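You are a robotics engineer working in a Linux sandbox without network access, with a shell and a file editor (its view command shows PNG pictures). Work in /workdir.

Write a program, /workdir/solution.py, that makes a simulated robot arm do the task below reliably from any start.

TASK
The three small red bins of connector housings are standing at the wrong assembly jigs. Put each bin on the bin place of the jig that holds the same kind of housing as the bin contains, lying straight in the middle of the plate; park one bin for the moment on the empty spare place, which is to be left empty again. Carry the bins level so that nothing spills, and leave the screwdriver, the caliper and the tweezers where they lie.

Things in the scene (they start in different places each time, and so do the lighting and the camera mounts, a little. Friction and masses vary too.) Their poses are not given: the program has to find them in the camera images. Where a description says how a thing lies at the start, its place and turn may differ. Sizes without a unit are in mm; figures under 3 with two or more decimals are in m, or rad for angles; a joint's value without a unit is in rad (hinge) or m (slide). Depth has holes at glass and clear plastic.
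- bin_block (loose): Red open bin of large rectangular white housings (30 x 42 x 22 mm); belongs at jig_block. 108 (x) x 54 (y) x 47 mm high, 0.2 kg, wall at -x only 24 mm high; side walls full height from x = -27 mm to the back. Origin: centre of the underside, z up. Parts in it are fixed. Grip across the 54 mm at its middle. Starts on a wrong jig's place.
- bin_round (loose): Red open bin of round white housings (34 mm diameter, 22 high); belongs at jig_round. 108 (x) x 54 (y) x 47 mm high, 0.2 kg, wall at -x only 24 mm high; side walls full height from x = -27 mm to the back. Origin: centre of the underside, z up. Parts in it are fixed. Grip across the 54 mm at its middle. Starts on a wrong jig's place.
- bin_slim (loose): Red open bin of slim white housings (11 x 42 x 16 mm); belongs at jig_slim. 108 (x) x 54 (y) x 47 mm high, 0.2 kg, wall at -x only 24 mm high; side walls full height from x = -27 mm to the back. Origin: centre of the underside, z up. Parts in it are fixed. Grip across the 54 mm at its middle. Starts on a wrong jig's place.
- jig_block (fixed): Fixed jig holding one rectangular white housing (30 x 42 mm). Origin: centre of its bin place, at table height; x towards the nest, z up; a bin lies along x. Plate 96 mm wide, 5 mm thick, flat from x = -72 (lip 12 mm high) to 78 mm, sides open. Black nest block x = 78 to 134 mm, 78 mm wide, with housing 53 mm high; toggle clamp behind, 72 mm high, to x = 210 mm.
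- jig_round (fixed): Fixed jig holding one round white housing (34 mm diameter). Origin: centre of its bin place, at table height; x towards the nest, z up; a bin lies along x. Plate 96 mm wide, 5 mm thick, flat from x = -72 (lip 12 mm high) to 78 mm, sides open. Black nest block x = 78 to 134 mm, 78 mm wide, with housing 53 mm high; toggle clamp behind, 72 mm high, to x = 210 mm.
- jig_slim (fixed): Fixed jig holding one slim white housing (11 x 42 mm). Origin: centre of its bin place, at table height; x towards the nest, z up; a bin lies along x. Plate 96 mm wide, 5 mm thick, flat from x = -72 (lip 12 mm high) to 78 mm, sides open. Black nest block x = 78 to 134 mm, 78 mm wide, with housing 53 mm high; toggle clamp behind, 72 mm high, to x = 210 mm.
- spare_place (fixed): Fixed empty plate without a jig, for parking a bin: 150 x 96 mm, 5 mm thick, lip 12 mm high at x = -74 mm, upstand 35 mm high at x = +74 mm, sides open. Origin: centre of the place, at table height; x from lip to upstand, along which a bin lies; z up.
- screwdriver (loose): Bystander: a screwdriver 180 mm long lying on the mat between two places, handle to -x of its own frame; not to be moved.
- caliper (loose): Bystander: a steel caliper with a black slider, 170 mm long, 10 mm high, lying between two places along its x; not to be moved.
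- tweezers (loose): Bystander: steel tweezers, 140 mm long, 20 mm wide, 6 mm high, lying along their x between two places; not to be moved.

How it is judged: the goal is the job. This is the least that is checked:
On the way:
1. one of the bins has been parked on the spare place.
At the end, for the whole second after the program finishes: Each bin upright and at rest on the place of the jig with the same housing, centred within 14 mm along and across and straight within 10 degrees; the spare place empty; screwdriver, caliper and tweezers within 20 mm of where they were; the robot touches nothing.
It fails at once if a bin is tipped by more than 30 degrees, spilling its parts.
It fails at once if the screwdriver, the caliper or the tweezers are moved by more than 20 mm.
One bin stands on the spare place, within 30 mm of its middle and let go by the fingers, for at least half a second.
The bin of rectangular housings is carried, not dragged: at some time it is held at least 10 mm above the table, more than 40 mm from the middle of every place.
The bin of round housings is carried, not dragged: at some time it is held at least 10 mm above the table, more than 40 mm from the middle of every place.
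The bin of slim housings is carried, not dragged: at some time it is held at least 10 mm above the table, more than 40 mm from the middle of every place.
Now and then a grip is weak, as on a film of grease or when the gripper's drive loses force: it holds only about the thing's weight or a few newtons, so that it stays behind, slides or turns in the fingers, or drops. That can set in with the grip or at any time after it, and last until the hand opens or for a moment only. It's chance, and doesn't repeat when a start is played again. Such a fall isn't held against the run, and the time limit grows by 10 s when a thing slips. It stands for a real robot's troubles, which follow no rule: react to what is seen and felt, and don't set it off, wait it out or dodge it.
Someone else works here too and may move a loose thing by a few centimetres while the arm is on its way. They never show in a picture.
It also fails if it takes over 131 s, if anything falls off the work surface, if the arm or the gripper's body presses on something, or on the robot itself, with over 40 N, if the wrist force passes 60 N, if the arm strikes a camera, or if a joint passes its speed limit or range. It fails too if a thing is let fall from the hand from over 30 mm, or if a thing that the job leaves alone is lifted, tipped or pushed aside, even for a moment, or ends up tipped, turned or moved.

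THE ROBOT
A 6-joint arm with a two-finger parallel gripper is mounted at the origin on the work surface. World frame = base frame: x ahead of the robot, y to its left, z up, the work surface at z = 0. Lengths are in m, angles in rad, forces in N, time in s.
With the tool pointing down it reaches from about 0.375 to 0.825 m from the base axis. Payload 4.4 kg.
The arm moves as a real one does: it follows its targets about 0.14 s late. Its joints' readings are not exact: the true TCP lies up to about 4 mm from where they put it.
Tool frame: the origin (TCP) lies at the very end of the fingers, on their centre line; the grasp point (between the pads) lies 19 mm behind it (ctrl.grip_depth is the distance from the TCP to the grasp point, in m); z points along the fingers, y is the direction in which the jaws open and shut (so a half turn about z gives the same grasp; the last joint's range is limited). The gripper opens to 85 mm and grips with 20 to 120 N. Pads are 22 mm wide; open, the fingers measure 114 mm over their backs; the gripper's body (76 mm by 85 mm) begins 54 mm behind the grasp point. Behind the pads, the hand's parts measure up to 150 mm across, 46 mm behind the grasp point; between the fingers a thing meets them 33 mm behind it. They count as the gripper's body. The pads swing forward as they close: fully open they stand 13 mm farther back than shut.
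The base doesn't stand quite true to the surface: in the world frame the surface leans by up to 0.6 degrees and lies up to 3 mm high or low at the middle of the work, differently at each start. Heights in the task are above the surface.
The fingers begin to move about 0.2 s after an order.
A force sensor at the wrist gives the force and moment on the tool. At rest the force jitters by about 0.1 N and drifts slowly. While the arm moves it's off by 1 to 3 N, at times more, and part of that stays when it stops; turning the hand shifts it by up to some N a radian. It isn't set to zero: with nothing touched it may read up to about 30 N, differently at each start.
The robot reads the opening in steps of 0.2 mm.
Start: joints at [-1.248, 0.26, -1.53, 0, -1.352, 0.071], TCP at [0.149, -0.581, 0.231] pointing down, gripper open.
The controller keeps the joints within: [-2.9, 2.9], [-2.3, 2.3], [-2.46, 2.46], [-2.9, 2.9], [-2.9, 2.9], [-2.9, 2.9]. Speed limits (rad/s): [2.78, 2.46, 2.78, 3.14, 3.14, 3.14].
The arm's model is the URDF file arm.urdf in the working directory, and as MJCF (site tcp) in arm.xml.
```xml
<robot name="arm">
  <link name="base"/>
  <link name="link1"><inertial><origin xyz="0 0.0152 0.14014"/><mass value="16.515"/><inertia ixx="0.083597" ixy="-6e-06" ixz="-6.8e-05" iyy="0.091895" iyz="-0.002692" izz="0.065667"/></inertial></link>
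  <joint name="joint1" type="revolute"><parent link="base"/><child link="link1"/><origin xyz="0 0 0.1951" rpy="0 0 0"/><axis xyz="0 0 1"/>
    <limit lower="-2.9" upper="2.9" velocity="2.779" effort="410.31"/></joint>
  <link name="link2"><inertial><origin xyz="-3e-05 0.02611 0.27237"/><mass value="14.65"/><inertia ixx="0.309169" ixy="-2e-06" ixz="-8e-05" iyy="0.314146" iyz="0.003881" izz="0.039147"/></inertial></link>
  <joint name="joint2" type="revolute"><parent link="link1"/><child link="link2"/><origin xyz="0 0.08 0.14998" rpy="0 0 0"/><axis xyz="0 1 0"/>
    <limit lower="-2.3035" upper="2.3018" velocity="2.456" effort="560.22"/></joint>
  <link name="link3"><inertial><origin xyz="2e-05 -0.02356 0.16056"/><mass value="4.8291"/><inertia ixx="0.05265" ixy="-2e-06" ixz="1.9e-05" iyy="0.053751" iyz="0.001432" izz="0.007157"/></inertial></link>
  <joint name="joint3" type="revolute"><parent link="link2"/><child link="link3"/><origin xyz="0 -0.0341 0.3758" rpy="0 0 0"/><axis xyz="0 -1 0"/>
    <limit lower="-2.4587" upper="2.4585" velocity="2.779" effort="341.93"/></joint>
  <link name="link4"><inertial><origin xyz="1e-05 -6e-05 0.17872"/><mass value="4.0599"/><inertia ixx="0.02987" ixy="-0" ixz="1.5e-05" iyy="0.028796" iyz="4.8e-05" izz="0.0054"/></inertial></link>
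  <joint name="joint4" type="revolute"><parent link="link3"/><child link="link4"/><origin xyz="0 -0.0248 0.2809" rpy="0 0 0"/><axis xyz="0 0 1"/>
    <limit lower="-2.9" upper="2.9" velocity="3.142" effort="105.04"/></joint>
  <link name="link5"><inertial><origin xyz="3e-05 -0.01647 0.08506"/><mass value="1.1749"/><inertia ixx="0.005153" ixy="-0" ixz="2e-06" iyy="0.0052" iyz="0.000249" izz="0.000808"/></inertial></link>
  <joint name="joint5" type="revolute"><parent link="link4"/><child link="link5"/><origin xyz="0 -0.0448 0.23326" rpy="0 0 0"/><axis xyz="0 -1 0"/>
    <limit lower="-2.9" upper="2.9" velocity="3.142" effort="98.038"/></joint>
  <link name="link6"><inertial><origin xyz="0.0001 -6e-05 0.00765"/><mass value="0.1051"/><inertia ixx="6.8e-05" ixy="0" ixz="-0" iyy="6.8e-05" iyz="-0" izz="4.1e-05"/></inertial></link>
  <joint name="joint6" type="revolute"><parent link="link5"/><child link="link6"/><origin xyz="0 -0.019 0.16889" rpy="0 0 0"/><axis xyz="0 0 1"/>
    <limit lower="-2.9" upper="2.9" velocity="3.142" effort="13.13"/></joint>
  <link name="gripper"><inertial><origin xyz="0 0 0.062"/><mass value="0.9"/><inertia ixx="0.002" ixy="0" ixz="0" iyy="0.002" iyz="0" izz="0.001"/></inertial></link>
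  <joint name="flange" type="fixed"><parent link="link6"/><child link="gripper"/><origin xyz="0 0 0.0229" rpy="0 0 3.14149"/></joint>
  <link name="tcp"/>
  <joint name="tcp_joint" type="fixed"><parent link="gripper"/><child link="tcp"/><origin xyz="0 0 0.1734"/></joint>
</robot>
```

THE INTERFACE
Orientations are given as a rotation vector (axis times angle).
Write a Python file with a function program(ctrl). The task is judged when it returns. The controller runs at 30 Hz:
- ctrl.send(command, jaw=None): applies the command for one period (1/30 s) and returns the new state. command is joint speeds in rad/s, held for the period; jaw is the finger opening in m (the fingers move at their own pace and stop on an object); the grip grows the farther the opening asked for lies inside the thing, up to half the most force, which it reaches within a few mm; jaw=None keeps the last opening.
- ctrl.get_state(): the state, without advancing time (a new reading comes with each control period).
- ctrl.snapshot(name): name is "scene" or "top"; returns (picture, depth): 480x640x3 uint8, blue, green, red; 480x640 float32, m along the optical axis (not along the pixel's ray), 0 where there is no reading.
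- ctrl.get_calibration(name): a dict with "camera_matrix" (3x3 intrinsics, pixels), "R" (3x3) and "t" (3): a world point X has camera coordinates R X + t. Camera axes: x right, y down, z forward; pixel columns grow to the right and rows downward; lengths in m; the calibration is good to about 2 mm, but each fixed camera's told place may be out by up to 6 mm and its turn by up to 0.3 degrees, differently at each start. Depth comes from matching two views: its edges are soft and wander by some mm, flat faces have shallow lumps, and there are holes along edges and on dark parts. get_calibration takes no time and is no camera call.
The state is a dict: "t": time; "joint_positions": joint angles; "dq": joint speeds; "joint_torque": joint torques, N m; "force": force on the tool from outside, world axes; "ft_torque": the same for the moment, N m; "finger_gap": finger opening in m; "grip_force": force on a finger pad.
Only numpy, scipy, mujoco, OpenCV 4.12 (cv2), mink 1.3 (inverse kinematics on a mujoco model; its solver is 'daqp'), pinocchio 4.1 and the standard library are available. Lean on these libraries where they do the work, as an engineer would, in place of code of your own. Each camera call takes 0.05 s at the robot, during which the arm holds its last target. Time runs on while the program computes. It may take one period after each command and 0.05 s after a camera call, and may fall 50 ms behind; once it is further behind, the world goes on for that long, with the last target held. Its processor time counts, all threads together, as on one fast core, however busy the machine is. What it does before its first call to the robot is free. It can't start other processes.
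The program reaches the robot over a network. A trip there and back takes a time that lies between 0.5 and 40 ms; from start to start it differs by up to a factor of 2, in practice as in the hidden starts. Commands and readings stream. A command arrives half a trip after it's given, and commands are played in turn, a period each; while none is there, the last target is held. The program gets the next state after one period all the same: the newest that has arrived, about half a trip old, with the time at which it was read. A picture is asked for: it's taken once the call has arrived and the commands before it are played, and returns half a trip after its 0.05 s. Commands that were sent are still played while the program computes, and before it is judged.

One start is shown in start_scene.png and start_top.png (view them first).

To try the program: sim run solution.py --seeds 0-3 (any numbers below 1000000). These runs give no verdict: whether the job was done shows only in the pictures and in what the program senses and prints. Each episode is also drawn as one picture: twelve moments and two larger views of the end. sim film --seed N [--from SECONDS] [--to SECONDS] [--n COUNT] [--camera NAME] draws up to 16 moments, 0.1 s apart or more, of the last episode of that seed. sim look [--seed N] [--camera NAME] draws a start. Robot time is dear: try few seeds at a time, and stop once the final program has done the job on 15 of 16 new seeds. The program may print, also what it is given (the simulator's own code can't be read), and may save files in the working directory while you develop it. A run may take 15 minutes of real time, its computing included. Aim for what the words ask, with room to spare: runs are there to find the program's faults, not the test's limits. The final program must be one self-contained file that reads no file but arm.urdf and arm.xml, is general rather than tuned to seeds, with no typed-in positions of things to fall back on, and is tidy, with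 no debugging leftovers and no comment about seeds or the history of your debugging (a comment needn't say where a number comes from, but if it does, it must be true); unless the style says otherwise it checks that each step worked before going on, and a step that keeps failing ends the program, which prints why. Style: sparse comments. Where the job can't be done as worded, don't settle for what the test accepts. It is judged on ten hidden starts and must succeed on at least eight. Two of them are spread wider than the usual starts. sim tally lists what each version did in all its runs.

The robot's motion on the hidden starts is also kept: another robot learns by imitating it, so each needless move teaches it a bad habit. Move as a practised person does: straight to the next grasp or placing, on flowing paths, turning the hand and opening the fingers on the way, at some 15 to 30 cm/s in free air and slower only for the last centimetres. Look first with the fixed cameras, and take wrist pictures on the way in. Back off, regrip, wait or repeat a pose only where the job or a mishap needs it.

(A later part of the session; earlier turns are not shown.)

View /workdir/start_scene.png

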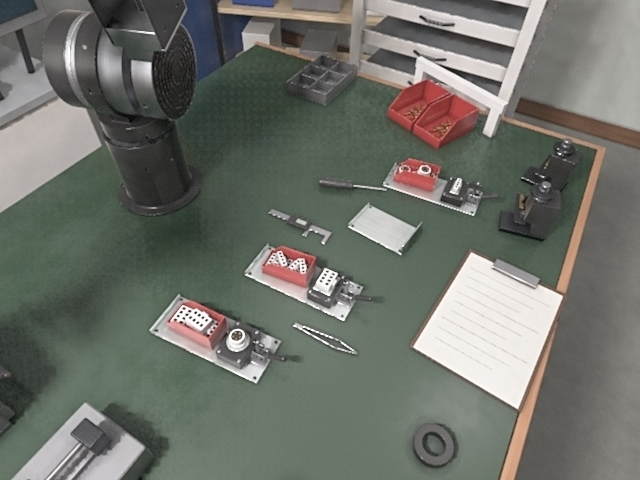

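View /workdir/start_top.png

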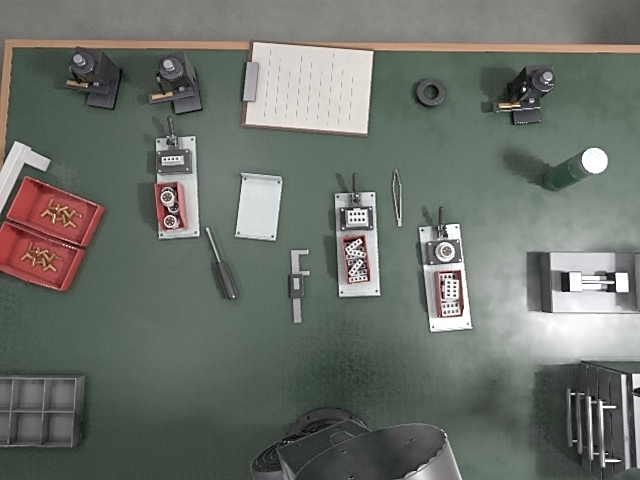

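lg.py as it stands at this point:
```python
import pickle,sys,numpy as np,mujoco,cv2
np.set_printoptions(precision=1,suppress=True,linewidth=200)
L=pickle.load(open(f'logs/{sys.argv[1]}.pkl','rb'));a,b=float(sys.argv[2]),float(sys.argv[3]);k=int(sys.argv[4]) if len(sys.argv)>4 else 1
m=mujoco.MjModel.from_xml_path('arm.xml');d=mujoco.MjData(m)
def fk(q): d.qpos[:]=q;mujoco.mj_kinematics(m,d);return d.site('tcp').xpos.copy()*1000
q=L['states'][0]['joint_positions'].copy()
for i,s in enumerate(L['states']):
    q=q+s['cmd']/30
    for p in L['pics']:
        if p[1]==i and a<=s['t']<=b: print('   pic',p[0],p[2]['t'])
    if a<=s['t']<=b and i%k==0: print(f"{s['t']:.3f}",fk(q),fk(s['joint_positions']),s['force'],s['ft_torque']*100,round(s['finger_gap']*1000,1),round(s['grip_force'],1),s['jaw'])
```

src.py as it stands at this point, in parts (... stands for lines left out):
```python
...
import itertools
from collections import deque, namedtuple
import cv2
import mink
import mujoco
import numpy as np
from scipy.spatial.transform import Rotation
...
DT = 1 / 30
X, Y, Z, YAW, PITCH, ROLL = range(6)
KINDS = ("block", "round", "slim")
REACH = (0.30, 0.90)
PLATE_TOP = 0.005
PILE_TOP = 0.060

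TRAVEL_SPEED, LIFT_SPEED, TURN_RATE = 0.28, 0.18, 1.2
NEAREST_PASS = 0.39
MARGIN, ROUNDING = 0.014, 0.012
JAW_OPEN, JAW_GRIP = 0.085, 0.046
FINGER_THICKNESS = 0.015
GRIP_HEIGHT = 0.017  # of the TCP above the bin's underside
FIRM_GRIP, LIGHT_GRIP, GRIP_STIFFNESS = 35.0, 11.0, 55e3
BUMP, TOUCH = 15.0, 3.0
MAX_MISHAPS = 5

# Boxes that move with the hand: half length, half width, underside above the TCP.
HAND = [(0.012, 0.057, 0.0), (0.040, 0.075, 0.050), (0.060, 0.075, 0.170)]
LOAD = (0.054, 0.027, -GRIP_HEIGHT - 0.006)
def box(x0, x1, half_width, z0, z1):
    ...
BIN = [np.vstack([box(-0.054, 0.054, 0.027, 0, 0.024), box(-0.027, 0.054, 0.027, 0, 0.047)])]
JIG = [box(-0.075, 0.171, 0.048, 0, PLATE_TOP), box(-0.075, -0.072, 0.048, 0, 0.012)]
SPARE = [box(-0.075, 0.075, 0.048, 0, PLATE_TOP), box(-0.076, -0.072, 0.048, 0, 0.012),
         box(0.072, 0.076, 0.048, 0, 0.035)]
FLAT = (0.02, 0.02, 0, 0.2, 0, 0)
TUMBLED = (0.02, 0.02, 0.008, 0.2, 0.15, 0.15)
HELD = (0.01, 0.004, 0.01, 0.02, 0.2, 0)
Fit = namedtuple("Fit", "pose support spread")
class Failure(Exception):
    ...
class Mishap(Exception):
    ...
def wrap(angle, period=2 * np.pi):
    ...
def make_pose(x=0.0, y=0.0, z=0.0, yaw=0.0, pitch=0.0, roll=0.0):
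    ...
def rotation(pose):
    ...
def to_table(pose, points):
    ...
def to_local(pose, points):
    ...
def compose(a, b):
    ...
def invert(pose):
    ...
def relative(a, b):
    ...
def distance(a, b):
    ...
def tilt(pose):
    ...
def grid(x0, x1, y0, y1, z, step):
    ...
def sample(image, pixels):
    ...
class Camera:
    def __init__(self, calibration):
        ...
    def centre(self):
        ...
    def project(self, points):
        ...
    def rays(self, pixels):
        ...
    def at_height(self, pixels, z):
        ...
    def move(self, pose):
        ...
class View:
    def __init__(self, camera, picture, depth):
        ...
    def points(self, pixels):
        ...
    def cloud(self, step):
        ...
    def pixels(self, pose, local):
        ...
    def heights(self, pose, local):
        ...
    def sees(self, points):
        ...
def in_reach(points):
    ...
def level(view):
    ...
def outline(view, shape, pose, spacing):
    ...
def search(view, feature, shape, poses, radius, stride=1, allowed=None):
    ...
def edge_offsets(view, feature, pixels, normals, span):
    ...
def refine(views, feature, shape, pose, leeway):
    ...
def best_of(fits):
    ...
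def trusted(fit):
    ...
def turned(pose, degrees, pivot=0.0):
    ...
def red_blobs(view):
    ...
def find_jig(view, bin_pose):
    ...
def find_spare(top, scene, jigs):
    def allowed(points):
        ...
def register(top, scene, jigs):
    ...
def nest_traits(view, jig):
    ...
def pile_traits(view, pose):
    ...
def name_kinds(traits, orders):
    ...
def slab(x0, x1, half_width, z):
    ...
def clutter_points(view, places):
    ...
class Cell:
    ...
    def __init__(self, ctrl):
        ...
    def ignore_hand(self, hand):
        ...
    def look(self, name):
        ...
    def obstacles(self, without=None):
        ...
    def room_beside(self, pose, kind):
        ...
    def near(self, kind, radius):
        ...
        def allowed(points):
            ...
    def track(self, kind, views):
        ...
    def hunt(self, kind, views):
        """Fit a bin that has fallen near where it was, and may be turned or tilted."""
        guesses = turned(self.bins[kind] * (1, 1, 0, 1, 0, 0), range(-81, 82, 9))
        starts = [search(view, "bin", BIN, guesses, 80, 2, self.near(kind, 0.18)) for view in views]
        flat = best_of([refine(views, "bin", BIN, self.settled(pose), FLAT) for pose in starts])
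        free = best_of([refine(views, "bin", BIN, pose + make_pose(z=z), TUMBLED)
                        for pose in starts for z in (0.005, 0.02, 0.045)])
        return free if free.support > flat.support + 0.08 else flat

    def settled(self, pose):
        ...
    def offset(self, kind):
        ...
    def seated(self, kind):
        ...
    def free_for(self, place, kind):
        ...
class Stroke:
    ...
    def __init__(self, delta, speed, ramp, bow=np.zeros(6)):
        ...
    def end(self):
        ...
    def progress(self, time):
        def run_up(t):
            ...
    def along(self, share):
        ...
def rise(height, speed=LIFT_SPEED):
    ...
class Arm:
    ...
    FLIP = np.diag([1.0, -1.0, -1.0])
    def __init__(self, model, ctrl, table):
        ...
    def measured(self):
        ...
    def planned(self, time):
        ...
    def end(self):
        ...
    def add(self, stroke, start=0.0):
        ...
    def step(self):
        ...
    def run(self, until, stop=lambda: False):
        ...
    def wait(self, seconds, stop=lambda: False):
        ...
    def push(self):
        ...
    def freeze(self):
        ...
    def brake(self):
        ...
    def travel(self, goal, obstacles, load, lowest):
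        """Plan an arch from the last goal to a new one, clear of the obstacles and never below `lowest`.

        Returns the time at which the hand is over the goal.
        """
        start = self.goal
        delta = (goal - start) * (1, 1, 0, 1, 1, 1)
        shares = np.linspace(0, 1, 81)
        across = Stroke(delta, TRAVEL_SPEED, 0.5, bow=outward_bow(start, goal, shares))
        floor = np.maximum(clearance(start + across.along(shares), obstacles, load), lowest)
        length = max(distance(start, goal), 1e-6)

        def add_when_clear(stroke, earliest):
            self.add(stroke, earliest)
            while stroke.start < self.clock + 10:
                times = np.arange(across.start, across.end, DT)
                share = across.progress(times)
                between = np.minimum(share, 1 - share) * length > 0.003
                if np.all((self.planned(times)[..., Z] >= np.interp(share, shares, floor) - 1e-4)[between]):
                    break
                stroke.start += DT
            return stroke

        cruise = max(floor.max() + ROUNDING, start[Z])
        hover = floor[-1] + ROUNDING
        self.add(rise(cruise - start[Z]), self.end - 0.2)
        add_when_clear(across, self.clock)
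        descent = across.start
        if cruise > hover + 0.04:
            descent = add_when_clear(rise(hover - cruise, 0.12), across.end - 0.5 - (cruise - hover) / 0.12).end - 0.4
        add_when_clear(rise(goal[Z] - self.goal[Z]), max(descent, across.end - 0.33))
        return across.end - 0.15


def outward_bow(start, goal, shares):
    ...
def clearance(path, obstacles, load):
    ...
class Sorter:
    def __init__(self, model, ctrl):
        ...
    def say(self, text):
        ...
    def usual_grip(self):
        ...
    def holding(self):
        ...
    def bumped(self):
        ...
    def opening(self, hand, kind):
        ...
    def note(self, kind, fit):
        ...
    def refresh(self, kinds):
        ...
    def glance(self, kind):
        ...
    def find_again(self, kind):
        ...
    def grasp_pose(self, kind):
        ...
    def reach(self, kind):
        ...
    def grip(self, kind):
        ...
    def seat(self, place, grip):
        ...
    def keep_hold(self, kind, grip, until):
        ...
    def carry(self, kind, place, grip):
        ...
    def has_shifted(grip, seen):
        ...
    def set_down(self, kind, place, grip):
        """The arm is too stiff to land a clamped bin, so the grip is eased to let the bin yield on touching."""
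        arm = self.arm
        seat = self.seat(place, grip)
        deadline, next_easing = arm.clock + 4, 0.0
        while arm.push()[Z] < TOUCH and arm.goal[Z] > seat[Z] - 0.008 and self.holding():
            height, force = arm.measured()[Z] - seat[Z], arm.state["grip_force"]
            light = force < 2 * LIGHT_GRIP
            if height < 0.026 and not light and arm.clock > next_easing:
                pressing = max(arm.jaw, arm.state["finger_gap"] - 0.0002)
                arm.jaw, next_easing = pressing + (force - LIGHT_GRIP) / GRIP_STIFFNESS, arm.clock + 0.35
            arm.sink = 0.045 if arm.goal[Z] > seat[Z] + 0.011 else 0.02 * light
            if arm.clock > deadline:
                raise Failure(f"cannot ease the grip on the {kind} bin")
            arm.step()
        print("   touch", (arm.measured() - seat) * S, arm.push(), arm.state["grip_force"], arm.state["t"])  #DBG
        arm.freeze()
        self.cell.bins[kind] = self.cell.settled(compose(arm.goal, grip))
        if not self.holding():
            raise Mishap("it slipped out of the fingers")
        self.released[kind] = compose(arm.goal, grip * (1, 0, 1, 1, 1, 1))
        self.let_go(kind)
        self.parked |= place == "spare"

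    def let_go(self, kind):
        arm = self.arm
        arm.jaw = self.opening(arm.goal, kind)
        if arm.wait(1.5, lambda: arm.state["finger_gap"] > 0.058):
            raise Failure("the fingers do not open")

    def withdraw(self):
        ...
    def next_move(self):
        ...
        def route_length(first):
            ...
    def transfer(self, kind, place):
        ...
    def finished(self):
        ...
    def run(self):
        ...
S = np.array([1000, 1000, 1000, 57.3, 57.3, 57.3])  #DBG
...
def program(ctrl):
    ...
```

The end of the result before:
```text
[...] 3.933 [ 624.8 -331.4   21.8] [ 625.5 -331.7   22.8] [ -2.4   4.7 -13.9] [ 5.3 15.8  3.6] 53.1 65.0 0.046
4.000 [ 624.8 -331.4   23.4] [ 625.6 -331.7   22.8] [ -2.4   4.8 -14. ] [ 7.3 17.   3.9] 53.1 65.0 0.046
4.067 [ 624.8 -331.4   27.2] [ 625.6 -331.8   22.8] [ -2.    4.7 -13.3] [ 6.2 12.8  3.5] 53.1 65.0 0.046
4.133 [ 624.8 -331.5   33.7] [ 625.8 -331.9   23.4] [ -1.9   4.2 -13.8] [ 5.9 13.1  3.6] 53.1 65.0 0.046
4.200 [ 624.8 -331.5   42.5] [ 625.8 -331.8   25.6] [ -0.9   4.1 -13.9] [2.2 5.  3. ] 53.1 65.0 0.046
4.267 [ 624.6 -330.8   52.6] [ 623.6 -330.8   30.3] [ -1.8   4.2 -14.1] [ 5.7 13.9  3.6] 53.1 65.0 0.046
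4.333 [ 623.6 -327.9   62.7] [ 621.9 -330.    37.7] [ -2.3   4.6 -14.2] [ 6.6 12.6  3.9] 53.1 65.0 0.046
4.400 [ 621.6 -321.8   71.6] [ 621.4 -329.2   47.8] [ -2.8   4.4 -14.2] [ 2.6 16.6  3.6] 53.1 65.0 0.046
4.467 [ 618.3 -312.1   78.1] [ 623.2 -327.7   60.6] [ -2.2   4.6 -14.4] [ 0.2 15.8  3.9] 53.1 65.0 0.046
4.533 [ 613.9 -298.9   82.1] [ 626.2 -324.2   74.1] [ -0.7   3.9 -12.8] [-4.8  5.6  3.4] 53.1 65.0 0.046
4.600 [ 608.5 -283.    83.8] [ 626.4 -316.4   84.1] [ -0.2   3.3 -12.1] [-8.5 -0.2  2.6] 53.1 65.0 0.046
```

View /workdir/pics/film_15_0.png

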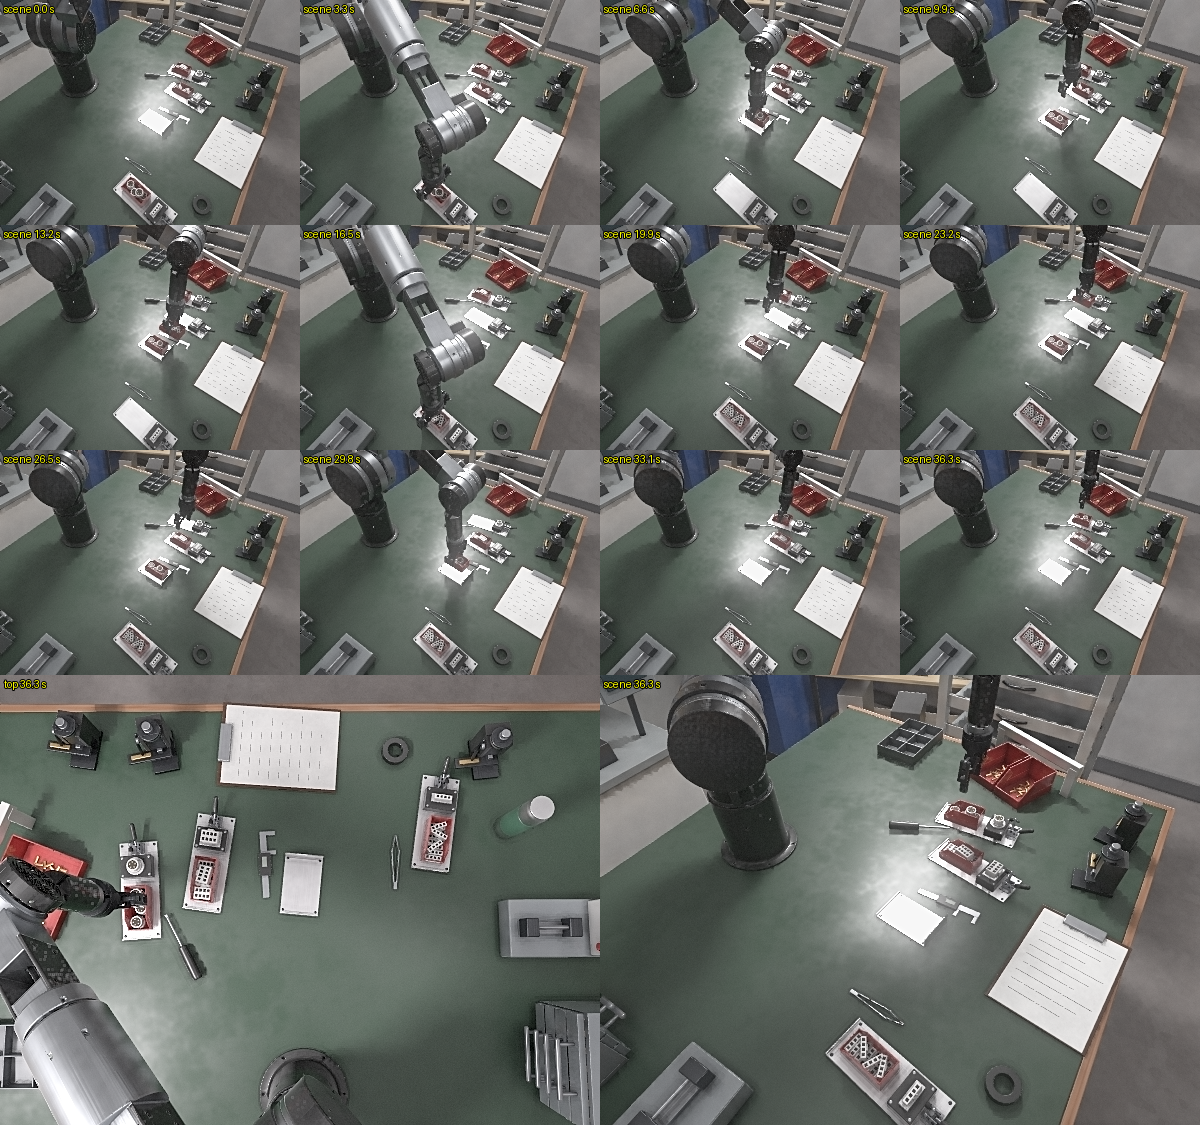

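```bash
cd /workdir; python3 - <<'E'
s=open('src.py').read()
s=s.replace('35.0, 11.0, 55e3','35.0, 7.0, 55e3')
s=s.replace('''            light = force < 2 * LIGHT_GRIP
            if height < 0.026 and not light and arm.clock > next_easing:
                pressing = max(arm.jaw, arm.state["finger_gap"] - 0.0002)
                arm.jaw, next_easing = pressing + (force - LIGHT_GRIP) / GRIP_STIFFNESS, arm.clock + 0.35
            arm.sink = 0.045 if arm.goal[Z] > seat[Z] + 0.011 else 0.02 * light
''','''            if height < 0.028 and force > LIGHT_GRIP + 2 and arm.clock > next_easing:
                pressing = max(arm.jaw, arm.state["finger_gap"] - 0.0002)
                arm.jaw = pressing + (force - max(LIGHT_GRIP, force / 5)) / GRIP_STIFFNESS
                next_easing = arm.clock + 0.32
            arm.sink = 0.045 if arm.goal[Z] > seat[Z] + 0.011 else 0.025 * (force < 3 * LIGHT_GRIP)
''')
s=s.replace('''            raise Failure("the fingers do not open")
''','''            raise Failure("the fingers do not open")
        arm.forces.extend([arm.state["force"]] * arm.forces.maxlen)
''')
s=s.replace('''        free = best_of(''','''        if flat.support > 0.7:
            return flat
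        free = best_of(''').replace('flat.support + 0.08','flat.support + 0.12')
s=s.replace('add_when_clear(rise(goal[Z] - self.goal[Z]), max','add_when_clear(Stroke(make_pose(z=goal[Z] - self.goal[Z]), 0.16, 0.5), max')
open('src.py','w').write(s)
E
cat src.py rec.py > dev.py; sim run dev.py --seeds 1-4
```

```text
seed 1: ran (5.03 s, 0.19 s of it while the program computed)
  peaks (forces smoothed over 0.04 s; joint_speed as a share of its limit): {'wrist_N': 20.75, 'joint_speed': 0.21}
  printed:
      0.3 s  block bin to the spare place
       shift [-0.8 -0.3 -0.   0.2  0.   0. ]
    Stopped: the block bin ran into something
    log 3
seed 2: ran (30.98 s, 0.3 s of it while the program computed)
  peaks (forces smoothed over 0.04 s; joint_speed as a share of its limit): {'wrist_N': 20.03, 'joint_speed': 0.26}
  printed:
      0.3 s  round bin to the spare place
       shift [-0.5  1.5  0.  -0.9  0.   0. ]
       over [ 1.9  1.2  5.1 -0.1  0.3 -0. ] 0.79 [2.1 3.5 3.3 1.1 1.9 0. ]
       touch [ 0.6  0.5 -4.  -0.  -0.1  0.1] [-0.   0.   2.3] 0.16510614193975925 7.9667
      8.2 s  slim bin to the slim place
       shift [-0.2  0.1 -0.  -0.3  0.   0. ]
       over [ 1.1  0.9 -5.5 -0.2 -2.7 -0. ] 0.51 [3.3 1.4 7.2 0.9 6.6 0. ]
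       touch [ 0.9 -0.8  1.7  0.  -0.1 -0.1] [-2.1  3.1 21.6] 11.535463258624077 14.8
     15.1 s  block bin to the block place
       shift [-0.1  1.2  0.   0.5  0.   0. ]
       over [ 0.7 -0.2 -0.4  0.1 -0.2  0. ] 0.73 [2.  3.2 4.2 1.  2.3 0. ]
       touch [ 1.1  0.2 -1.1  0.  -0.1  0. ] [-0.4 -1.   5.6] 7.0044999301808275 21.3833
     21.6 s  round bin to the round place
       shift [ 0.4 -0.  -0.   0.4  0.   0. ]
       over [-0.7 -0.2 -1.2  0.2 -1.   0. ] 0.56 [3.2 2.7 5.5 1.  2.8 0. ]
       touch [ 1.4 -0.5  0.7  0.  -0.2 -0. ] [ 0.  -0.1 16.3] 8.261609100736678 28.2083
     29.5 s  block bin seated: +2.4 mm along, +0.4 mm across, -0.6 degrees
     29.5 s  round bin seated: -1.3 mm along, +0.4 mm across, -0.4 degrees
     29.5 s  slim bin seated: +2.4 mm along, -0.4 mm across, -0.8 degrees
       side [4.2 4.1 4.1 4.8]
    log 6
seed 3: ran (20.47 s, 0.21 s of it while the program computed)
  peaks (forces smoothed over 0.04 s; joint_speed as a share of its limit): {'wrist_N': 20.52, 'joint_speed': 0.24}
  printed:
      0.3 s  round bin to the spare place
       shift [-0.1 -1.   0.  -0.1  0.   0. ]
       over [ 0.3 -0.3 -1.2  0.  -1.1 -0. ] 0.86 [1.8 3.5 3.2 1.1 1.8 0. ]
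       touch [ 0.9  1.   0.8  0.  -0.1  0.1] [-1.4 -3.  19.3] 9.595426395535469 8.4167
      8.7 s  slim bin to the slim place
       shift [-0.8  1.6  0.  -0.2  0.   0. ]
       over [ 1.7  2.  -5.3 -0.4 -0.3  0. ] 0.5 [2.2 1.2 7.  0.9 5.3 0. ]
       touch [ 0.7 -0.6 -1.  -0.  -0.1 -0.1] [0.1 2.1 5.7] 6.905414052307606 15.775
     16.0 s  block bin to the block place
       shift [-0.8  0.4  0.   0.4  0.   0. ]
    Stopped: the block bin ran into something
    log 4
seed 4: ran (20.81 s, 0.34 s of it while the program computed)
  peaks (forces smoothed over 0.04 s; joint_speed as a share of its limit): {'wrist_N': 22.33, 'joint_speed': 0.29}
  printed:
      0.3 s  round bin to the spare place
       shift [-0.6  0.8  0.  -0.2  0.   0. ]
       over [-2.2 -1.  -2.8 -0.   2.5 -0. ] 0.84 [1.1 2.9 3.8 1.  1.9 0. ]
       touch [ 0.4 -0.5  5.3 -0.  -0.  -0. ] [-0.  -1.1  7.3] 2.148230904713273 7.3083
      7.6 s  slim bin to the slim place
       shift [-0.9 -0.7 -0.  -1.4  0.   0. ]
       over [-8.4  3.  -5.  -0.2  7.7 -0. ] 0.34 [2.1 1.4 7.7 0.9 4.  0. ]
       over2 [ -1.5   0.  -11.9   0.   -1.4   0. ] 0.28 [1.5 0.8 3.  0.9 3.3 0. ]
     14.5 s  the slim bin has shifted in the fingers
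       touch [ 0.7 -0.4 -3.7 -0.  -0.1 -0.1] [-0.6 -0.2  2.8] 7.264884639917 16.275
     16.5 s  block bin to the block place
       shift [-0.4 -0.2  0.   0.3  0.   0. ]
    Stopped: the block bin ran into something
    log 5
seed 1 drawn, picture: /workdir/pics/film_19_1.png
seed 2 drawn, picture: /workdir/pics/film_19_2.png
seed 3 drawn, picture: /workdir/pics/film_19_3.png
seed 4 drawn, picture: /workdir/pics/film_19_4.png
4 run
```

```bash
cd /workdir; python3 lg.py 3 2.9 4; python3 lg.py 4 18.7 20;python3 lg.py 6 7.1 8.3; python3 lg.py 5 11 16.4 3; python3 lg.py 5 6.6 7.6
```

```text
2.900 [ 432.9 -228.5   34.8] [ 434.6 -229.5   55.8] [ 1.8 -2.  -3. ] [ 1.6  3.5 -2.3] 85.0 0.0 0.085
2.933 [ 432.9 -228.5   31.2] [ 434.  -229.3   50.1] [ 1.8 -2.2 -2.6] [ 1.   2.6 -2.7] 85.0 0.0 0.085
2.967 [ 432.8 -228.5   28.3] [ 433.6 -229.1   44.8] [ 1.7 -2.3 -3.1] [ 0.9  2.2 -1.1] 85.0 0.0 0.085
3.000 [ 432.8 -228.5   25.9] [ 433.2 -229.    40. ] [ 1.8 -2.5 -3.3] [ 0.3  2.9 -1.6] 85.0 0.0 0.085
3.033 [ 432.8 -228.5   24. ] [ 432.9 -228.8   35.5] [ 2.6 -2.4 -3.3] [ 0.2  1.7 -1.6] 85.0 0.0 0.085
3.067 [ 432.8 -228.5   22.6] [ 432.5 -228.7   31.6] [ 1.9 -2.3 -3.3] [ 0.5  1.5 -1.5] 85.0 0.0 0.085
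3.100 [ 432.8 -228.5   21.7] [ 432.3 -228.6   28.3] [ 2.1 -2.4 -3.5] [ 1.   1.6 -2.1] 85.0 0.0 0.085
3.133 [ 432.8 -228.5   21.2] [ 432.  -228.5   25.5] [ 2.  -2.2 -3.1] [ 0.5  2.1 -1.2] 85.0 0.0 0.085
3.167 [ 432.8 -228.5   21. ] [ 431.8 -228.4   23.4] [ 2.2 -2.3 -3.3] [ 0.4  3.  -1.2] 85.0 0.0 0.085
3.200 [ 432.8 -228.5   20.9] [ 431.8 -228.4   21.9] [ 2.5 -2.3 -3.6] [ 0.1  2.6 -2.4] 85.0 0.0 0.085
3.233 [ 432.8 -228.5   20.9] [ 431.9 -228.4   21. ] [ 2.4 -2.2 -3.5] [ 0.9  2.4 -1.5] 85.0 0.0 0.046
3.267 [ 432.8 -228.5   20.9] [ 432.1 -228.5   20.7] [ 2.3 -2.2 -3.3] [ 1.8  2.7 -1.8] 85.0 0.0 0.046
   pic scene 3.325
   pic top 3.3833
3.417 [ 432.8 -228.5   20.9] [ 432.8 -228.8   20.6] [ 2.4 -2.2 -2.8] [-0.8  1.7 -2.1] 84.5 0.0 0.046
3.450 [ 432.8 -228.5   20.9] [ 432.9 -228.8   20.6] [ 2.1 -2.1 -2.7] [ 1.3  3.1 -0.8] 80.5 0.0 0.046
3.483 [ 432.8 -228.5   20.9] [ 432.9 -228.9   20.6] [ 2.2 -2.2 -2.7] [ 1.7  1.8 -1.4] 76.2 0.0 0.046
3.517 [ 432.8 -228.5   20.9] [ 432.9 -228.9   20.6] [ 2.2 -2.2 -2.8] [ 0.2  1.5 -0.8] 71.6 0.0 0.046
3.550 [ 432.8 -228.5   20.9] [ 432.9 -228.9   20.6] [ 2.3 -2.1 -2.8] [ 0.6  2.6 -2.2] 67.0 0.0 0.046
3.583 [ 432.8 -228.5   20.9] [ 433.  -228.9   20.7] [ 2.5 -2.5 -2.5] [-2.5 -0.2 -1.6] 62.3 0.0 0.046
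3.617 [ 432.8 -228.5   20.9] [ 433.  -228.9   20.6] [ 2.1 -4.1 -1.3] [-34.7   6.7  -1.9] 57.3 0.7 0.046
3.650 [ 432.8 -228.5   20.9] [ 433.1 -228.9   20.8] [-9.3  5.4 33.9] [ 97.  194.4  -2.6] 53.3 56.6 0.046
3.683 [ 432.8 -228.5   20.9] [ 433.2 -229.    20.9] [ 3.3 -2.9 15.6] [-15.9  -5.8  -0.1] 53.3 60.5 0.046
3.717 [ 433.2 -229.    20.9] [ 433.2 -229.    20.9] [ 2.  -2.  -3.9] [-0.3 10.  -0.7] 53.1 62.8 0.046
18.708 [ 566.7 -202.3   21.9] [ 566.  -202.2   21.5] [ 1.7  0.3 -0.2] [ 0.5 -0.7  0.6] 85.0 0.0 0.046
   pic scene 18.775
   pic top 18.8333
18.867 [ 566.7 -202.3   21.9] [ 566.8 -202.3   21.5] [ 1.9  0.2 -0. ] [ 0.5 -2.2  0.7] 83.6 0.0 0.046
18.900 [ 566.7 -202.3   21.9] [ 566.8 -202.4   21.5] [1.8 0.2 0.1] [ 1.5 -2.1  1.1] 79.4 0.0 0.046
18.933 [ 566.7 -202.3   21.9] [ 566.9 -202.4   21.5] [1.8 0.1 0.1] [ 0.4 -1.7  0.6] 75.0 0.0 0.046
18.967 [ 566.7 -202.3   21.9] [ 566.9 -202.4   21.5] [1.8 0.3 0.1] [ 0.9 -2.1  0.4] 70.5 0.0 0.046
19.000 [ 566.7 -202.3   21.9] [ 566.9 -202.4   21.5] [1.9 0.2 0.1] [ 0.9 -1.9 -1.1] 65.8 0.0 0.046
19.033 [ 566.7 -202.3   21.9] [ 566.9 -202.4   21.5] [1.8 0.2 0.2] [ 0.7 -2.4  1.1] 61.0 0.0 0.046
19.067 [ 566.7 -202.3   21.9] [ 566.9 -202.4   21.5] [ 1.8  0.2 -0. ] [ 0.4 -2.   0.4] 56.2 0.0 0.046
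19.100 [ 566.7 -202.3   21.9] [ 567.2 -202.5   21.8] [ 7.6 -1.1 12.9] [ -3.7 -64.6   2.3] 53.1 61.5 0.046
19.133 [ 566.7 -202.3   22. ] [ 567.2 -202.5   21.8] [ 3.1  1.3 18. ] [ 39.2 -20.2   2.9] 53.1 62.4 0.046
19.167 [ 567.2 -202.5   21.8] [ 567.2 -202.5   21.8] [3.1 0.1 3.1] [ 12.  -17.6  -0.8] 53.1 62.1 0.046
7.100 [406.6 280.2  39.7] [409.9 282.2  49.2] [ -0.7  -0.9 -10.9] [14.8  0.3 -0.9] 53.3 64.6 0.05403053728190285
7.133 [406.6 280.2  38.2] [410.2 282.5  48. ] [ -0.2  -0.8 -10.9] [14.2 -1.3 -1.1] 53.3 64.6 0.05403053728190285
7.167 [406.6 280.3  36.7] [410.5 282.6  46.6] [ -0.1  -0.6 -10.6] [15.7 -1.9 -1.1] 53.3 64.6 0.05403053728190285
7.200 [406.6 280.3  35.2] [410.5 282.6  45. ] [ -0.5  -0.7 -10.7] [14.6 -2.3 -2. ] 53.3 64.6 0.05403053728190285
7.233 [406.7 280.3  33.7] [410.2 282.4  43.2] [ -0.6  -0.9 -10.8] [16.8 -1.3 -0.6] 53.3 64.6 0.05403053728190285
7.267 [406.7 280.3  32.4] [409.8 282.   41.2] [ -0.6  -1.1 -10.5] [16.6 -1.1 -1.4] 53.3 64.6 0.05403053728190285
7.300 [406.7 280.3  31.4] [409.3 281.6  39.2] [ -0.3  -1.  -10.8] [14.9 -2.9 -1.3] 53.9 10.3 0.05403053728190285
7.333 [406.7 280.3  30.6] [408.7 281.2  37.1] [ -0.7  -0.8 -11.5] [13.2 -2.3 -1.6] 54.1 4.2 0.05403053728190285
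7.367 [406.7 280.3  29.7] [408.1 280.8  35.2] [ -0.7  -0.7 -11.3] [12.2 -1.2 -0.7] 54.1 3.8 0.05403053728190285
7.400 [406.7 280.3  28.9] [407.6 280.5  33.4] [ -0.7  -0.8 -11.5] [13.8  0.3  0.2] 54.1 3.8 0.05403053728190285
7.433 [406.7 280.4  28.1] [407.1 280.3  31.9] [ -0.7  -1.2 -11.2] [13.8  1.  -1.3] 54.1 3.8 0.05403053728190285
7.467 [406.7 280.4  27.2] [406.8 280.3  30.6] [ -0.7  -1.  -11.5] [14.4  0.5 -1.7] 54.1 3.8 0.05403053728190285
7.500 [406.7 280.4  26.4] [406.7 280.3  29.5] [ -0.7  -0.9 -11.5] [13.9  0.2 -0.3] 54.1 3.8 0.05403053728190285
7.533 [406.7 280.4  25.6] [406.7 280.4  28.7] [ -0.6  -1.1 -11.2] [14.5 -0.2 -1.1] 54.1 3.8 0.05403053728190285
7.567 [406.7 280.4  24.7] [406.8 280.5  28. ] [ -0.7  -0.9 -11.1] [14.9 -0.2 -1.9] 54.1 3.8 0.05403053728190285
7.600 [406.7 280.4  23.9] [407.  280.7  27.4] [ -0.5  -1.  -11. ] [14.6 -1.  -0.6] 54.1 3.8 0.05403053728190285
7.633 [406.7 280.4  23.1] [407.1 280.8  26.8] [ -0.6  -1.  -11.2] [14.4 -0.5 -0.2] 54.1 3.8 0.05403053728190285
7.667 [406.7 280.4  22.2] [407.3 281.   26.3] [ -0.4  -0.9 -11.2] [15.4  0.1 -0.4] 54.1 3.8 0.05403053728190285
7.700 [406.7 280.4  21.4] [407.4 281.1  25.7] [ -0.5  -0.8 -11.3] [14.7 -1.4 -0.8] 54.1 3.8 0.05403053728190285
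7.733 [406.7 280.4  20.6] [407.5 281.2  25. ] [ -0.6  -0.9 -11.3] [13.9 -1.5 -1.5] 54.1 3.8 0.05403053728190285
7.767 [406.7 280.4  19.7] [407.6 281.2  24.3] [ -0.8  -0.8 -11.2] [15.7 -1.9 -1.4] 54.1 3.8 0.05403053728190285
7.800 [406.7 280.4  18.9] [407.6 281.2  23.5] [ -0.7  -0.8 -11.1] [14.3 -0.9 -0.4] 54.1 3.8 0.05403053728190285
7.833 [406.7 280.5  18.1] [407.6 281.2  22.6] [ -0.7  -1.3 -11.1] [14.6 -1.5  0.2] 54.1 3.8 0.05403053728190285
7.867 [406.7 280.5  17.2] [407.5 281.1  21.7] [ -0.9  -0.9 -11.1] [15.2 -0.7 -1.2] 54.1 3.8 0.05403053728190285
7.900 [406.7 280.5  16.4] [407.4 281.1  20.8] [ -1.   -1.2 -11.1] [14.9 -0.8 -0.8] 54.1 3.8 0.05403053728190285
7.933 [406.7 280.5  15.6] [407.4 281.   19.8] [-0.8 -1.  -9.1] [16.5 -0.3 -0.5] 54.1 0.0 0.05403053728190285
7.967 [406.7 280.5  14.7] [407.3 281.   18.9] [-0.6 -0.8 -8.9] [21.1 -0.6 -1.1] 54.1 0.2 0.05403053728190285
8.000 [407.3 281.   18.9] [407.3 280.9  18. ] [-0.5 -0.7 -8.8] [20.1 -1.4 -1.4] 54.1 0.2 0.085
8.033 [407.3 281.   18.9] [407.2 280.9  17.1] [-0.4 -0.3 -9.1] [22.5 -3.6 -0.3] 54.1 0.2 0.085
8.067 [407.3 281.   18.9] [407.  280.6  16.5] [-0.8 -0.5 -9.2] [18.3 -1.3 -1.2] 54.1 0.1 0.085
8.100 [407.3 281.   18.9] [406.9 280.6  16.3] [-0.5 -0.6 -9.1] [19.8 -0.7 -0.4] 54.1 0.1 0.085
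8.133 [407.3 281.   18.9] [406.9 280.6  16.3] [-0.5 -0.7 -9.1] [14.9 -1.3 -0.8] 54.1 0.0 0.085
8.167 [407.3 281.   18.9] [406.9 280.6  16.3] [-0.5 -0.8 -9.1] [14.4 -2.  -1.1] 54.1 0.0 0.085
8.200 [407.3 281.   18.9] [406.9 280.6  16.3] [-0.5 -0.8 -9. ] [13.9 -0.6 -0.4] 56.5 0.0 0.085
8.233 [407.3 281.   18.9] [406.9 280.6  16.3] [-0.6 -0.7 -9. ] [14.8 -0.9 -0.6] 61.0 0.0 0.085
8.267 [407.3 281.   18.9] [406.9 280.6  16.3] [-0.6 -0.7 -9.1] [14.6 -1.3 -0.8] 65.8 0.0 0.085
8.300 [407.3 281.   19.1] [406.9 280.6  16.3] [-0.6 -0.7 -9.1] [14.4 -0.6 -1.4] 70.5 0.0 0.085
11.092 [571.  327.2  65.3] [568.1 329.7  37.2] [-5.1 -1.6 -5.8] [-2.6 15.  -0.6] 53.3 62.8 0.046
11.192 [571.1 316.1  83.3] [566.5 328.5  54.1] [-5.8 -1.6 -6.1] [ 2.7 19.4 -0.8] 53.3 62.8 0.046
11.292 [571.3 296.5 100.8] [569.3 324.1  76.5] [-5.6 -0.6 -5.8] [ 7.5 18.4 -0.6] 53.3 62.8 0.046
11.392 [571.4 270.6 114.2] [574.3 311.4  99.5] [-5.3 -0.1 -4.9] [ 9.  11.4 -0.4] 53.3 62.8 0.046
11.492 [571.6 242.7 120.9] [575.9 288.5 116.5] [-4.1 -0.7 -5. ] [ 1.8 14.3 -1.4] 53.3 62.8 0.046
11.592 [571.7 214.7 122.4] [576.3 260.7 127.1] [-5.2 -1.4 -4.5] [-4.1 16.5 -1. ] 53.3 62.8 0.046
11.692 [571.8 186.7 122.4] [576.  231.9 131.8] [-4.9 -1.3 -4.6] [-4.2 13.8 -1.2] 53.3 62.7 0.046
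11.792 [571.9 158.7 122.4] [574.2 202.7 132. ] [-4.4 -1.9 -4.6] [-3.6 14.8 -0.1] 53.3 62.8 0.046
11.892 [572.  130.7 122.5] [572.9 174.  130.6] [-5.9 -2.  -3.9] [-4.3 11.1 -0.6] 53.6 32.6 0.046
11.992 [572.1 102.7 122.5] [572.8 145.9 129.7] [-4.4 -1.9 -4.7] [-3.3 14.3 -0.5] 53.0 70.7 0.046
12.092 [572.2  74.7 122.5] [573.  117.9 129.5] [-4.7 -1.8 -4.7] [-4.5 14.1 -1.2] 53.0 70.7 0.046
12.192 [572.3  46.6 122.5] [573.3  89.9 129.7] [-4.9 -1.3 -4.8] [-4.7 14.  -1. ] 53.0 70.7 0.046
12.292 [572.4  18.6 122.6] [573.6  61.9 129.8] [-5.5 -1.2 -5.7] [-2.6 13.6 -1.7] 53.0 70.7 0.046
12.392 [572.5  -9.4 122.6] [573.9  34.  129.9] [-5.  -2.1 -4.7] [-2.8 15.6 -1.3] 53.0 70.7 0.046
12.492 [572.6 -37.4 122.6] [574.1   6.  129.8] [-5.2 -2.5 -5.4] [-3.9 14.  -1.6] 53.0 70.7 0.046
12.592 [572.7 -65.4 122.6] [573.7 -22.  129.8] [-4.5 -0.8 -5.3] [-3.3 11.6 -1.2] 53.0 70.7 0.046
12.692 [572.8 -93.4 122.6] [571.9 -49.9 129.6] [-4.5 -1.  -5.2] [-3.6 16.8 -0.9] 53.0 70.7 0.046
12.792 [ 573.  -121.4  122.7] [571.1 -77.7 129.6] [-4.8 -1.5 -5.1] [-3.8 17.4 -1.4] 53.0 70.7 0.046
12.892 [ 573.1 -149.4  122.7] [ 572.7 -105.6  130.2] [-4.7 -1.6 -4.8] [-3.1 15.4 -2.4] 53.0 70.8 0.046
12.992 [ 573.2 -177.4  122.7] [ 574.6 -133.7  130.3] [-3.5 -1.8 -5. ] [-5.4  5.  -1.7] 53.0 70.8 0.046
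13.092 [ 573.3 -205.4  122.7] [ 574.6 -161.6  130. ] [-4.7 -1.2 -5. ] [-3.7 15.2 -0.1] 53.0 70.8 0.046
13.192 [ 573.4 -233.4  122.5] [ 574.7 -189.5  129.9] [-5.  -1.2 -5.5] [-1.9 15.5 -2.1] 53.0 70.8 0.046
13.292 [ 573.5 -261.4  119.7] [ 575.  -217.5  129.9] [-4.7 -0.5 -5.3] [-2.7 15.1 -1.2] 53.0 70.8 0.046
13.392 [ 573.5 -289.4  112.5] [ 575.9 -245.6  129. ] [-5.2 -0.5 -4.7] [-3.4 15.  -1.5] 53.0 70.8 0.046
13.492 [ 573.5 -317.4  101.7] [ 576.6 -273.7  124.8] [-4.8 -1.6 -4.2] [-3.9 12.6 -1.9] 53.0 70.8 0.046
13.592 [ 573.6 -345.1   89.9] [ 575.6 -301.1  116.2] [-4.9 -1.3 -5. ] [-2.9 13.6 -2.3] 53.0 70.8 0.046
13.692 [ 573.6 -369.5   80.3] [ 574.  -328.   104.3] [-5.1 -0.8 -4.7] [-4.7 16.2 -0.9] 53.0 70.8 0.046
13.792 [ 573.7 -386.5   74.4] [ 573.7 -353.6   92. ] [-5.  -2.9 -5.6] [-10.4  13.5  -1.9] 53.0 70.9 0.046
13.892 [ 573.7 -395.1   69.9] [ 573.3 -373.8   82.1] [-4.4 -2.3 -5.8] [-13.8  14.6  -1.3] 53.0 70.9 0.046
13.992 [ 573.7 -397.2   63.8] [ 574.2 -387.9   75.4] [-4.5 -2.5 -4.9] [-15.8  12.5  -1.8] 53.0 70.9 0.046
14.092 [ 573.7 -397.3   57.4] [ 575.1 -394.3   69.6] [-4.  -1.7 -5.1] [-11.   12.3  -2.1] 53.0 70.9 0.046
14.192 [ 573.6 -397.3   52.4] [ 575.9 -395.9   64.2] [-4.6 -1.4 -5.3] [-3.3 14.8 -2.4] 53.0 70.9 0.046
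   pic scene 14.2583
14.358 [ 573.6 -397.3   49.2] [ 577.1 -397.    57.8] [-4.8 -1.6 -5.1] [-2.7 14.9 -1.7] 53.0 70.9 0.046
14.458 [ 573.6 -397.3   48. ] [ 577.  -397.8   54.6] [-4.6 -1.9 -4.7] [-2.6 13.1 -1.4] 53.0 70.9 0.046
   pic scene 14.525
   pic top 14.5917
14.808 [ 573.7 -397.3   48.5] [ 574.4 -397.7   49. ] [-4.7 -1.8 -5.1] [-3.4 13.6 -1.9] 53.0 70.9 0.046
14.908 [ 574.2 -397.3   51.3] [ 574.2 -397.8   48.9] [-4.5 -1.6 -5.3] [-3.3 13.3 -1.9] 53.0 70.9 0.046
15.008 [ 575.  -397.3   55.7] [ 573.2 -398.1   48.9] [-3.8 -2.2 -5.4] [-7.4  3.8 -2.5] 53.0 70.9 0.046
15.108 [ 575.7 -397.3   59.2] [ 569.7 -397.6   51. ] [-5.4 -1.  -5.9] [ 0.9 19.4 -1.6] 53.0 70.9 0.046
15.208 [ 575.9 -397.3   59.6] [ 572.3 -399.6   56.4] [-4.4 -1.8 -5. ] [-5.7 11.9 -1.2] 53.0 70.9 0.053800910633566706
15.308 [ 575.8 -397.3   57. ] [ 576.2 -400.3   59.9] [-3.9 -1.8 -4.8] [-5.2  5.6 -1. ] 53.0 70.9 0.053800910633566706
15.408 [ 575.8 -397.3   52.7] [ 577.1 -399.2   59.1] [-4.7 -1.6 -4.8] [-2.3  9.2 -2.1] 53.8 11.4 0.053800910633566706
15.508 [ 575.8 -397.3   48.2] [ 576.6 -398.3   57. ] [-4.6 -1.6 -5.1] [-2.4  9.2 -1.1] 53.8 10.7 0.05386841530759044
15.608 [ 575.8 -397.3   43.9] [ 577.3 -398.5   53.6] [-4.5 -1.4 -4.9] [-3.2  8.6 -1. ] 53.8 10.7 0.05386841530759044
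15.708 [ 575.7 -397.3   41.2] [ 578.  -398.9   48.8] [-4.5 -2.1 -4.8] [-5.2  7.4 -1.3] 53.9 7.6 0.05386841530759044
15.808 [ 575.7 -397.3   38.7] [ 576.6 -398.    43.3] [-5.  -1.5 -5.2] [-2.4 10.9 -1.7] 53.9 7.0 0.05386841530759044
15.908 [ 575.7 -397.3   36.2] [ 575.7 -397.4   39.6] [-4.7 -1.5 -5.4] [-1.2  9.4 -0.3] 53.9 7.0 0.05386841530759044
16.008 [ 575.7 -397.3   33.7] [ 575.9 -397.5   37.5] [-4.7 -1.7 -5.4] [-3.6  8.9 -1. ] 53.9 7.0 0.05386841530759044
16.108 [ 575.7 -397.3   31.2] [ 576.4 -397.7   35.8] [-4.6 -1.6 -5.1] [-3.1  8.5 -2.2] 53.9 7.0 0.05386841530759044
16.208 [ 575.7 -397.3   28.7] [ 576.5 -397.8   33.5] [-5.2 -1.5 -5.1] [-4.4  9.8 -1.3] 53.9 7.0 0.05386841530759044
16.308 [ 576.4 -397.7   31.6] [ 576.4 -397.7   30.7] [-5.3 -1.8 -2.8] [-5.4  8.2 -0.3] 53.9 7.2 0.085
   pic scene 6.575
6.608 [638.5  85.   49.7] [641.8  84.7  57.4] [-4.5 -1.6 -5.4] [-2.4 11.6 -0.4] 53.1 71.6 0.046
6.642 [638.5  85.   48.2] [641.8  84.8  56. ] [-4.7 -1.8 -5.4] [-3.3 13.5 -1. ] 53.1 71.6 0.046
6.675 [638.5  85.   46.7] [641.9  84.8  54.9] [-4.7 -1.8 -5.4] [-2.5 15.6 -1.1] 53.1 71.6 0.046
6.708 [638.5  85.   45.2] [642.1  84.9  53.9] [-4.7 -1.8 -5.4] [-2.8 15.3 -0.6] 53.1 71.6 0.046
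6.742 [638.5  85.   43.7] [642.5  85.   53.1] [-4.6 -1.4 -5. ] [-2.1 13.6 -0.5] 53.1 71.6 0.046
6.775 [638.5  85.   42.2] [642.8  85.1  52.1] [-4.4 -1.4 -5.2] [-3.  11.1 -1.3] 53.1 71.6 0.046
6.808 [638.5  85.   40.7] [642.9  85.2  50.9] [-4.7 -1.2 -5.1] [-2.8 10.4 -1. ] 53.1 71.6 0.046
6.842 [638.5  85.   39.2] [642.6  85.1  49.4] [-4.2 -1.4 -5. ] [-3.2 10.5 -1.3] 53.1 71.6 0.046
6.875 [638.5  85.   37.7] [642.2  85.1  47.7] [-4.4 -1.5 -5.3] [-3.9 12.4 -2.3] 53.1 71.6 0.05397177635528825
6.908 [638.5  85.   36.2] [641.6  85.   45.8] [-4.3 -1.3 -5. ] [-3.5 13.5 -1.3] 53.1 71.6 0.05397177635528825
6.942 [638.5  85.   34.7] [641.   84.9  43.8] [-4.4 -1.2 -4.7] [-3.1 13.9 -1.4] 53.1 71.6 0.05397177635528825
6.975 [638.4  85.   33.2] [640.5  84.8  41.8] [-4.2 -1.9 -5.2] [-3.3 13.5 -0.6] 53.1 71.6 0.05397177635528825
7.008 [638.4  85.   32. ] [640.   84.7  39.8] [-4.5 -1.5 -5.1] [-2.7 15.5 -1.1] 53.1 71.6 0.05397177635528825
7.042 [638.4  85.   30.9] [639.6  84.6  37.8] [-4.8 -1.6 -5.1] [-3.5 15.  -1.8] 53.1 71.6 0.05397177635528825
7.075 [638.4  85.   30.1] [639.3  84.6  35.9] [-4.9 -1.8 -5. ] [-2.8 13.3 -0.4] 53.8 12.5 0.05397177635528825
7.108 [638.4  85.   29.2] [639.1  84.6  34.2] [-4.8 -1.6 -5.6] [-2.9 14.4 -1.5] 53.9 2.2 0.05397177635528825
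7.142 [638.4  85.   28.4] [638.9  84.5  32.6] [-4.3 -1.7 -5.3] [-2.9  9.6 -1.6] 53.9 1.5 0.05397177635528825
7.175 [638.4  85.   27.6] [638.7  84.5  31.2] [-4.5 -1.7 -5. ] [-3.   9.1 -1.1] 53.9 1.4 0.05397177635528825
7.208 [638.4  85.   26.7] [638.6  84.5  30.1] [-4.9 -1.9 -4.8] [-4.7 14.3 -0.9] 53.9 1.4 0.05397177635528825
7.242 [638.4  85.   25.9] [638.6  84.5  29.1] [-4.8 -1.6 -4.8] [-2.7 11.9 -2.6] 53.9 1.4 0.05397177635528825
7.275 [638.4  85.   25.1] [638.7  84.5  28.3] [-4.6 -1.4 -4.5] [ 1.1 12.5 -0. ] 53.9 1.4 0.05397177635528825
7.308 [638.4  85.   24.2] [638.8  84.5  27.7] [-4.5 -2.7  2.2] [-22.8  19.1  -0.9] 53.9 2.1 0.05397177635528825
7.342 [638.8  84.5  27.7] [639.   84.5  27.1] [-5.3 -2.1  1.7] [-14.8  28.3  -2.1] 53.9 2.1 0.085
7.375 [638.8  84.5  27.7] [639.1  84.6  26.7] [-5.1 -2.5  1.3] [-21.6  21.3  -1.1] 53.9 2.0 0.085
7.408 [638.8  84.5  27.7] [639.1  84.6  26.5] [-3.6 -2.2  1.3] [-14.6  -5.   -1. ] 53.9 2.0 0.085
7.442 [638.8  84.5  27.7] [639.1  84.6  26.5] [-3.9 -2.   0.3] [-10.3  -1.6  -2.5] 53.9 1.9 0.085
7.475 [638.8  84.5  27.7] [639.1  84.6  26.5] [-3.9 -1.9  0.5] [-10.2   0.5  -1.5] 53.9 1.9 0.085
7.508 [638.8  84.5  27.7] [639.1  84.6  26.5] [-3.9 -1.8  0.3] [-9.   0.1 -1.5] 53.9 1.9 0.085
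7.542 [638.8  84.5  27.7] [639.1  84.6  26.5] [-4.7 -1.5 -2.4] [-2.  12.4 -1.7] 56.4 0.0 0.085
7.575 [638.8  84.5  27.7] [639.1  84.6  26.5] [-4.5 -1.4 -2. ] [-2.1 10.9 -1.8] 61.0 0.0 0.085
```

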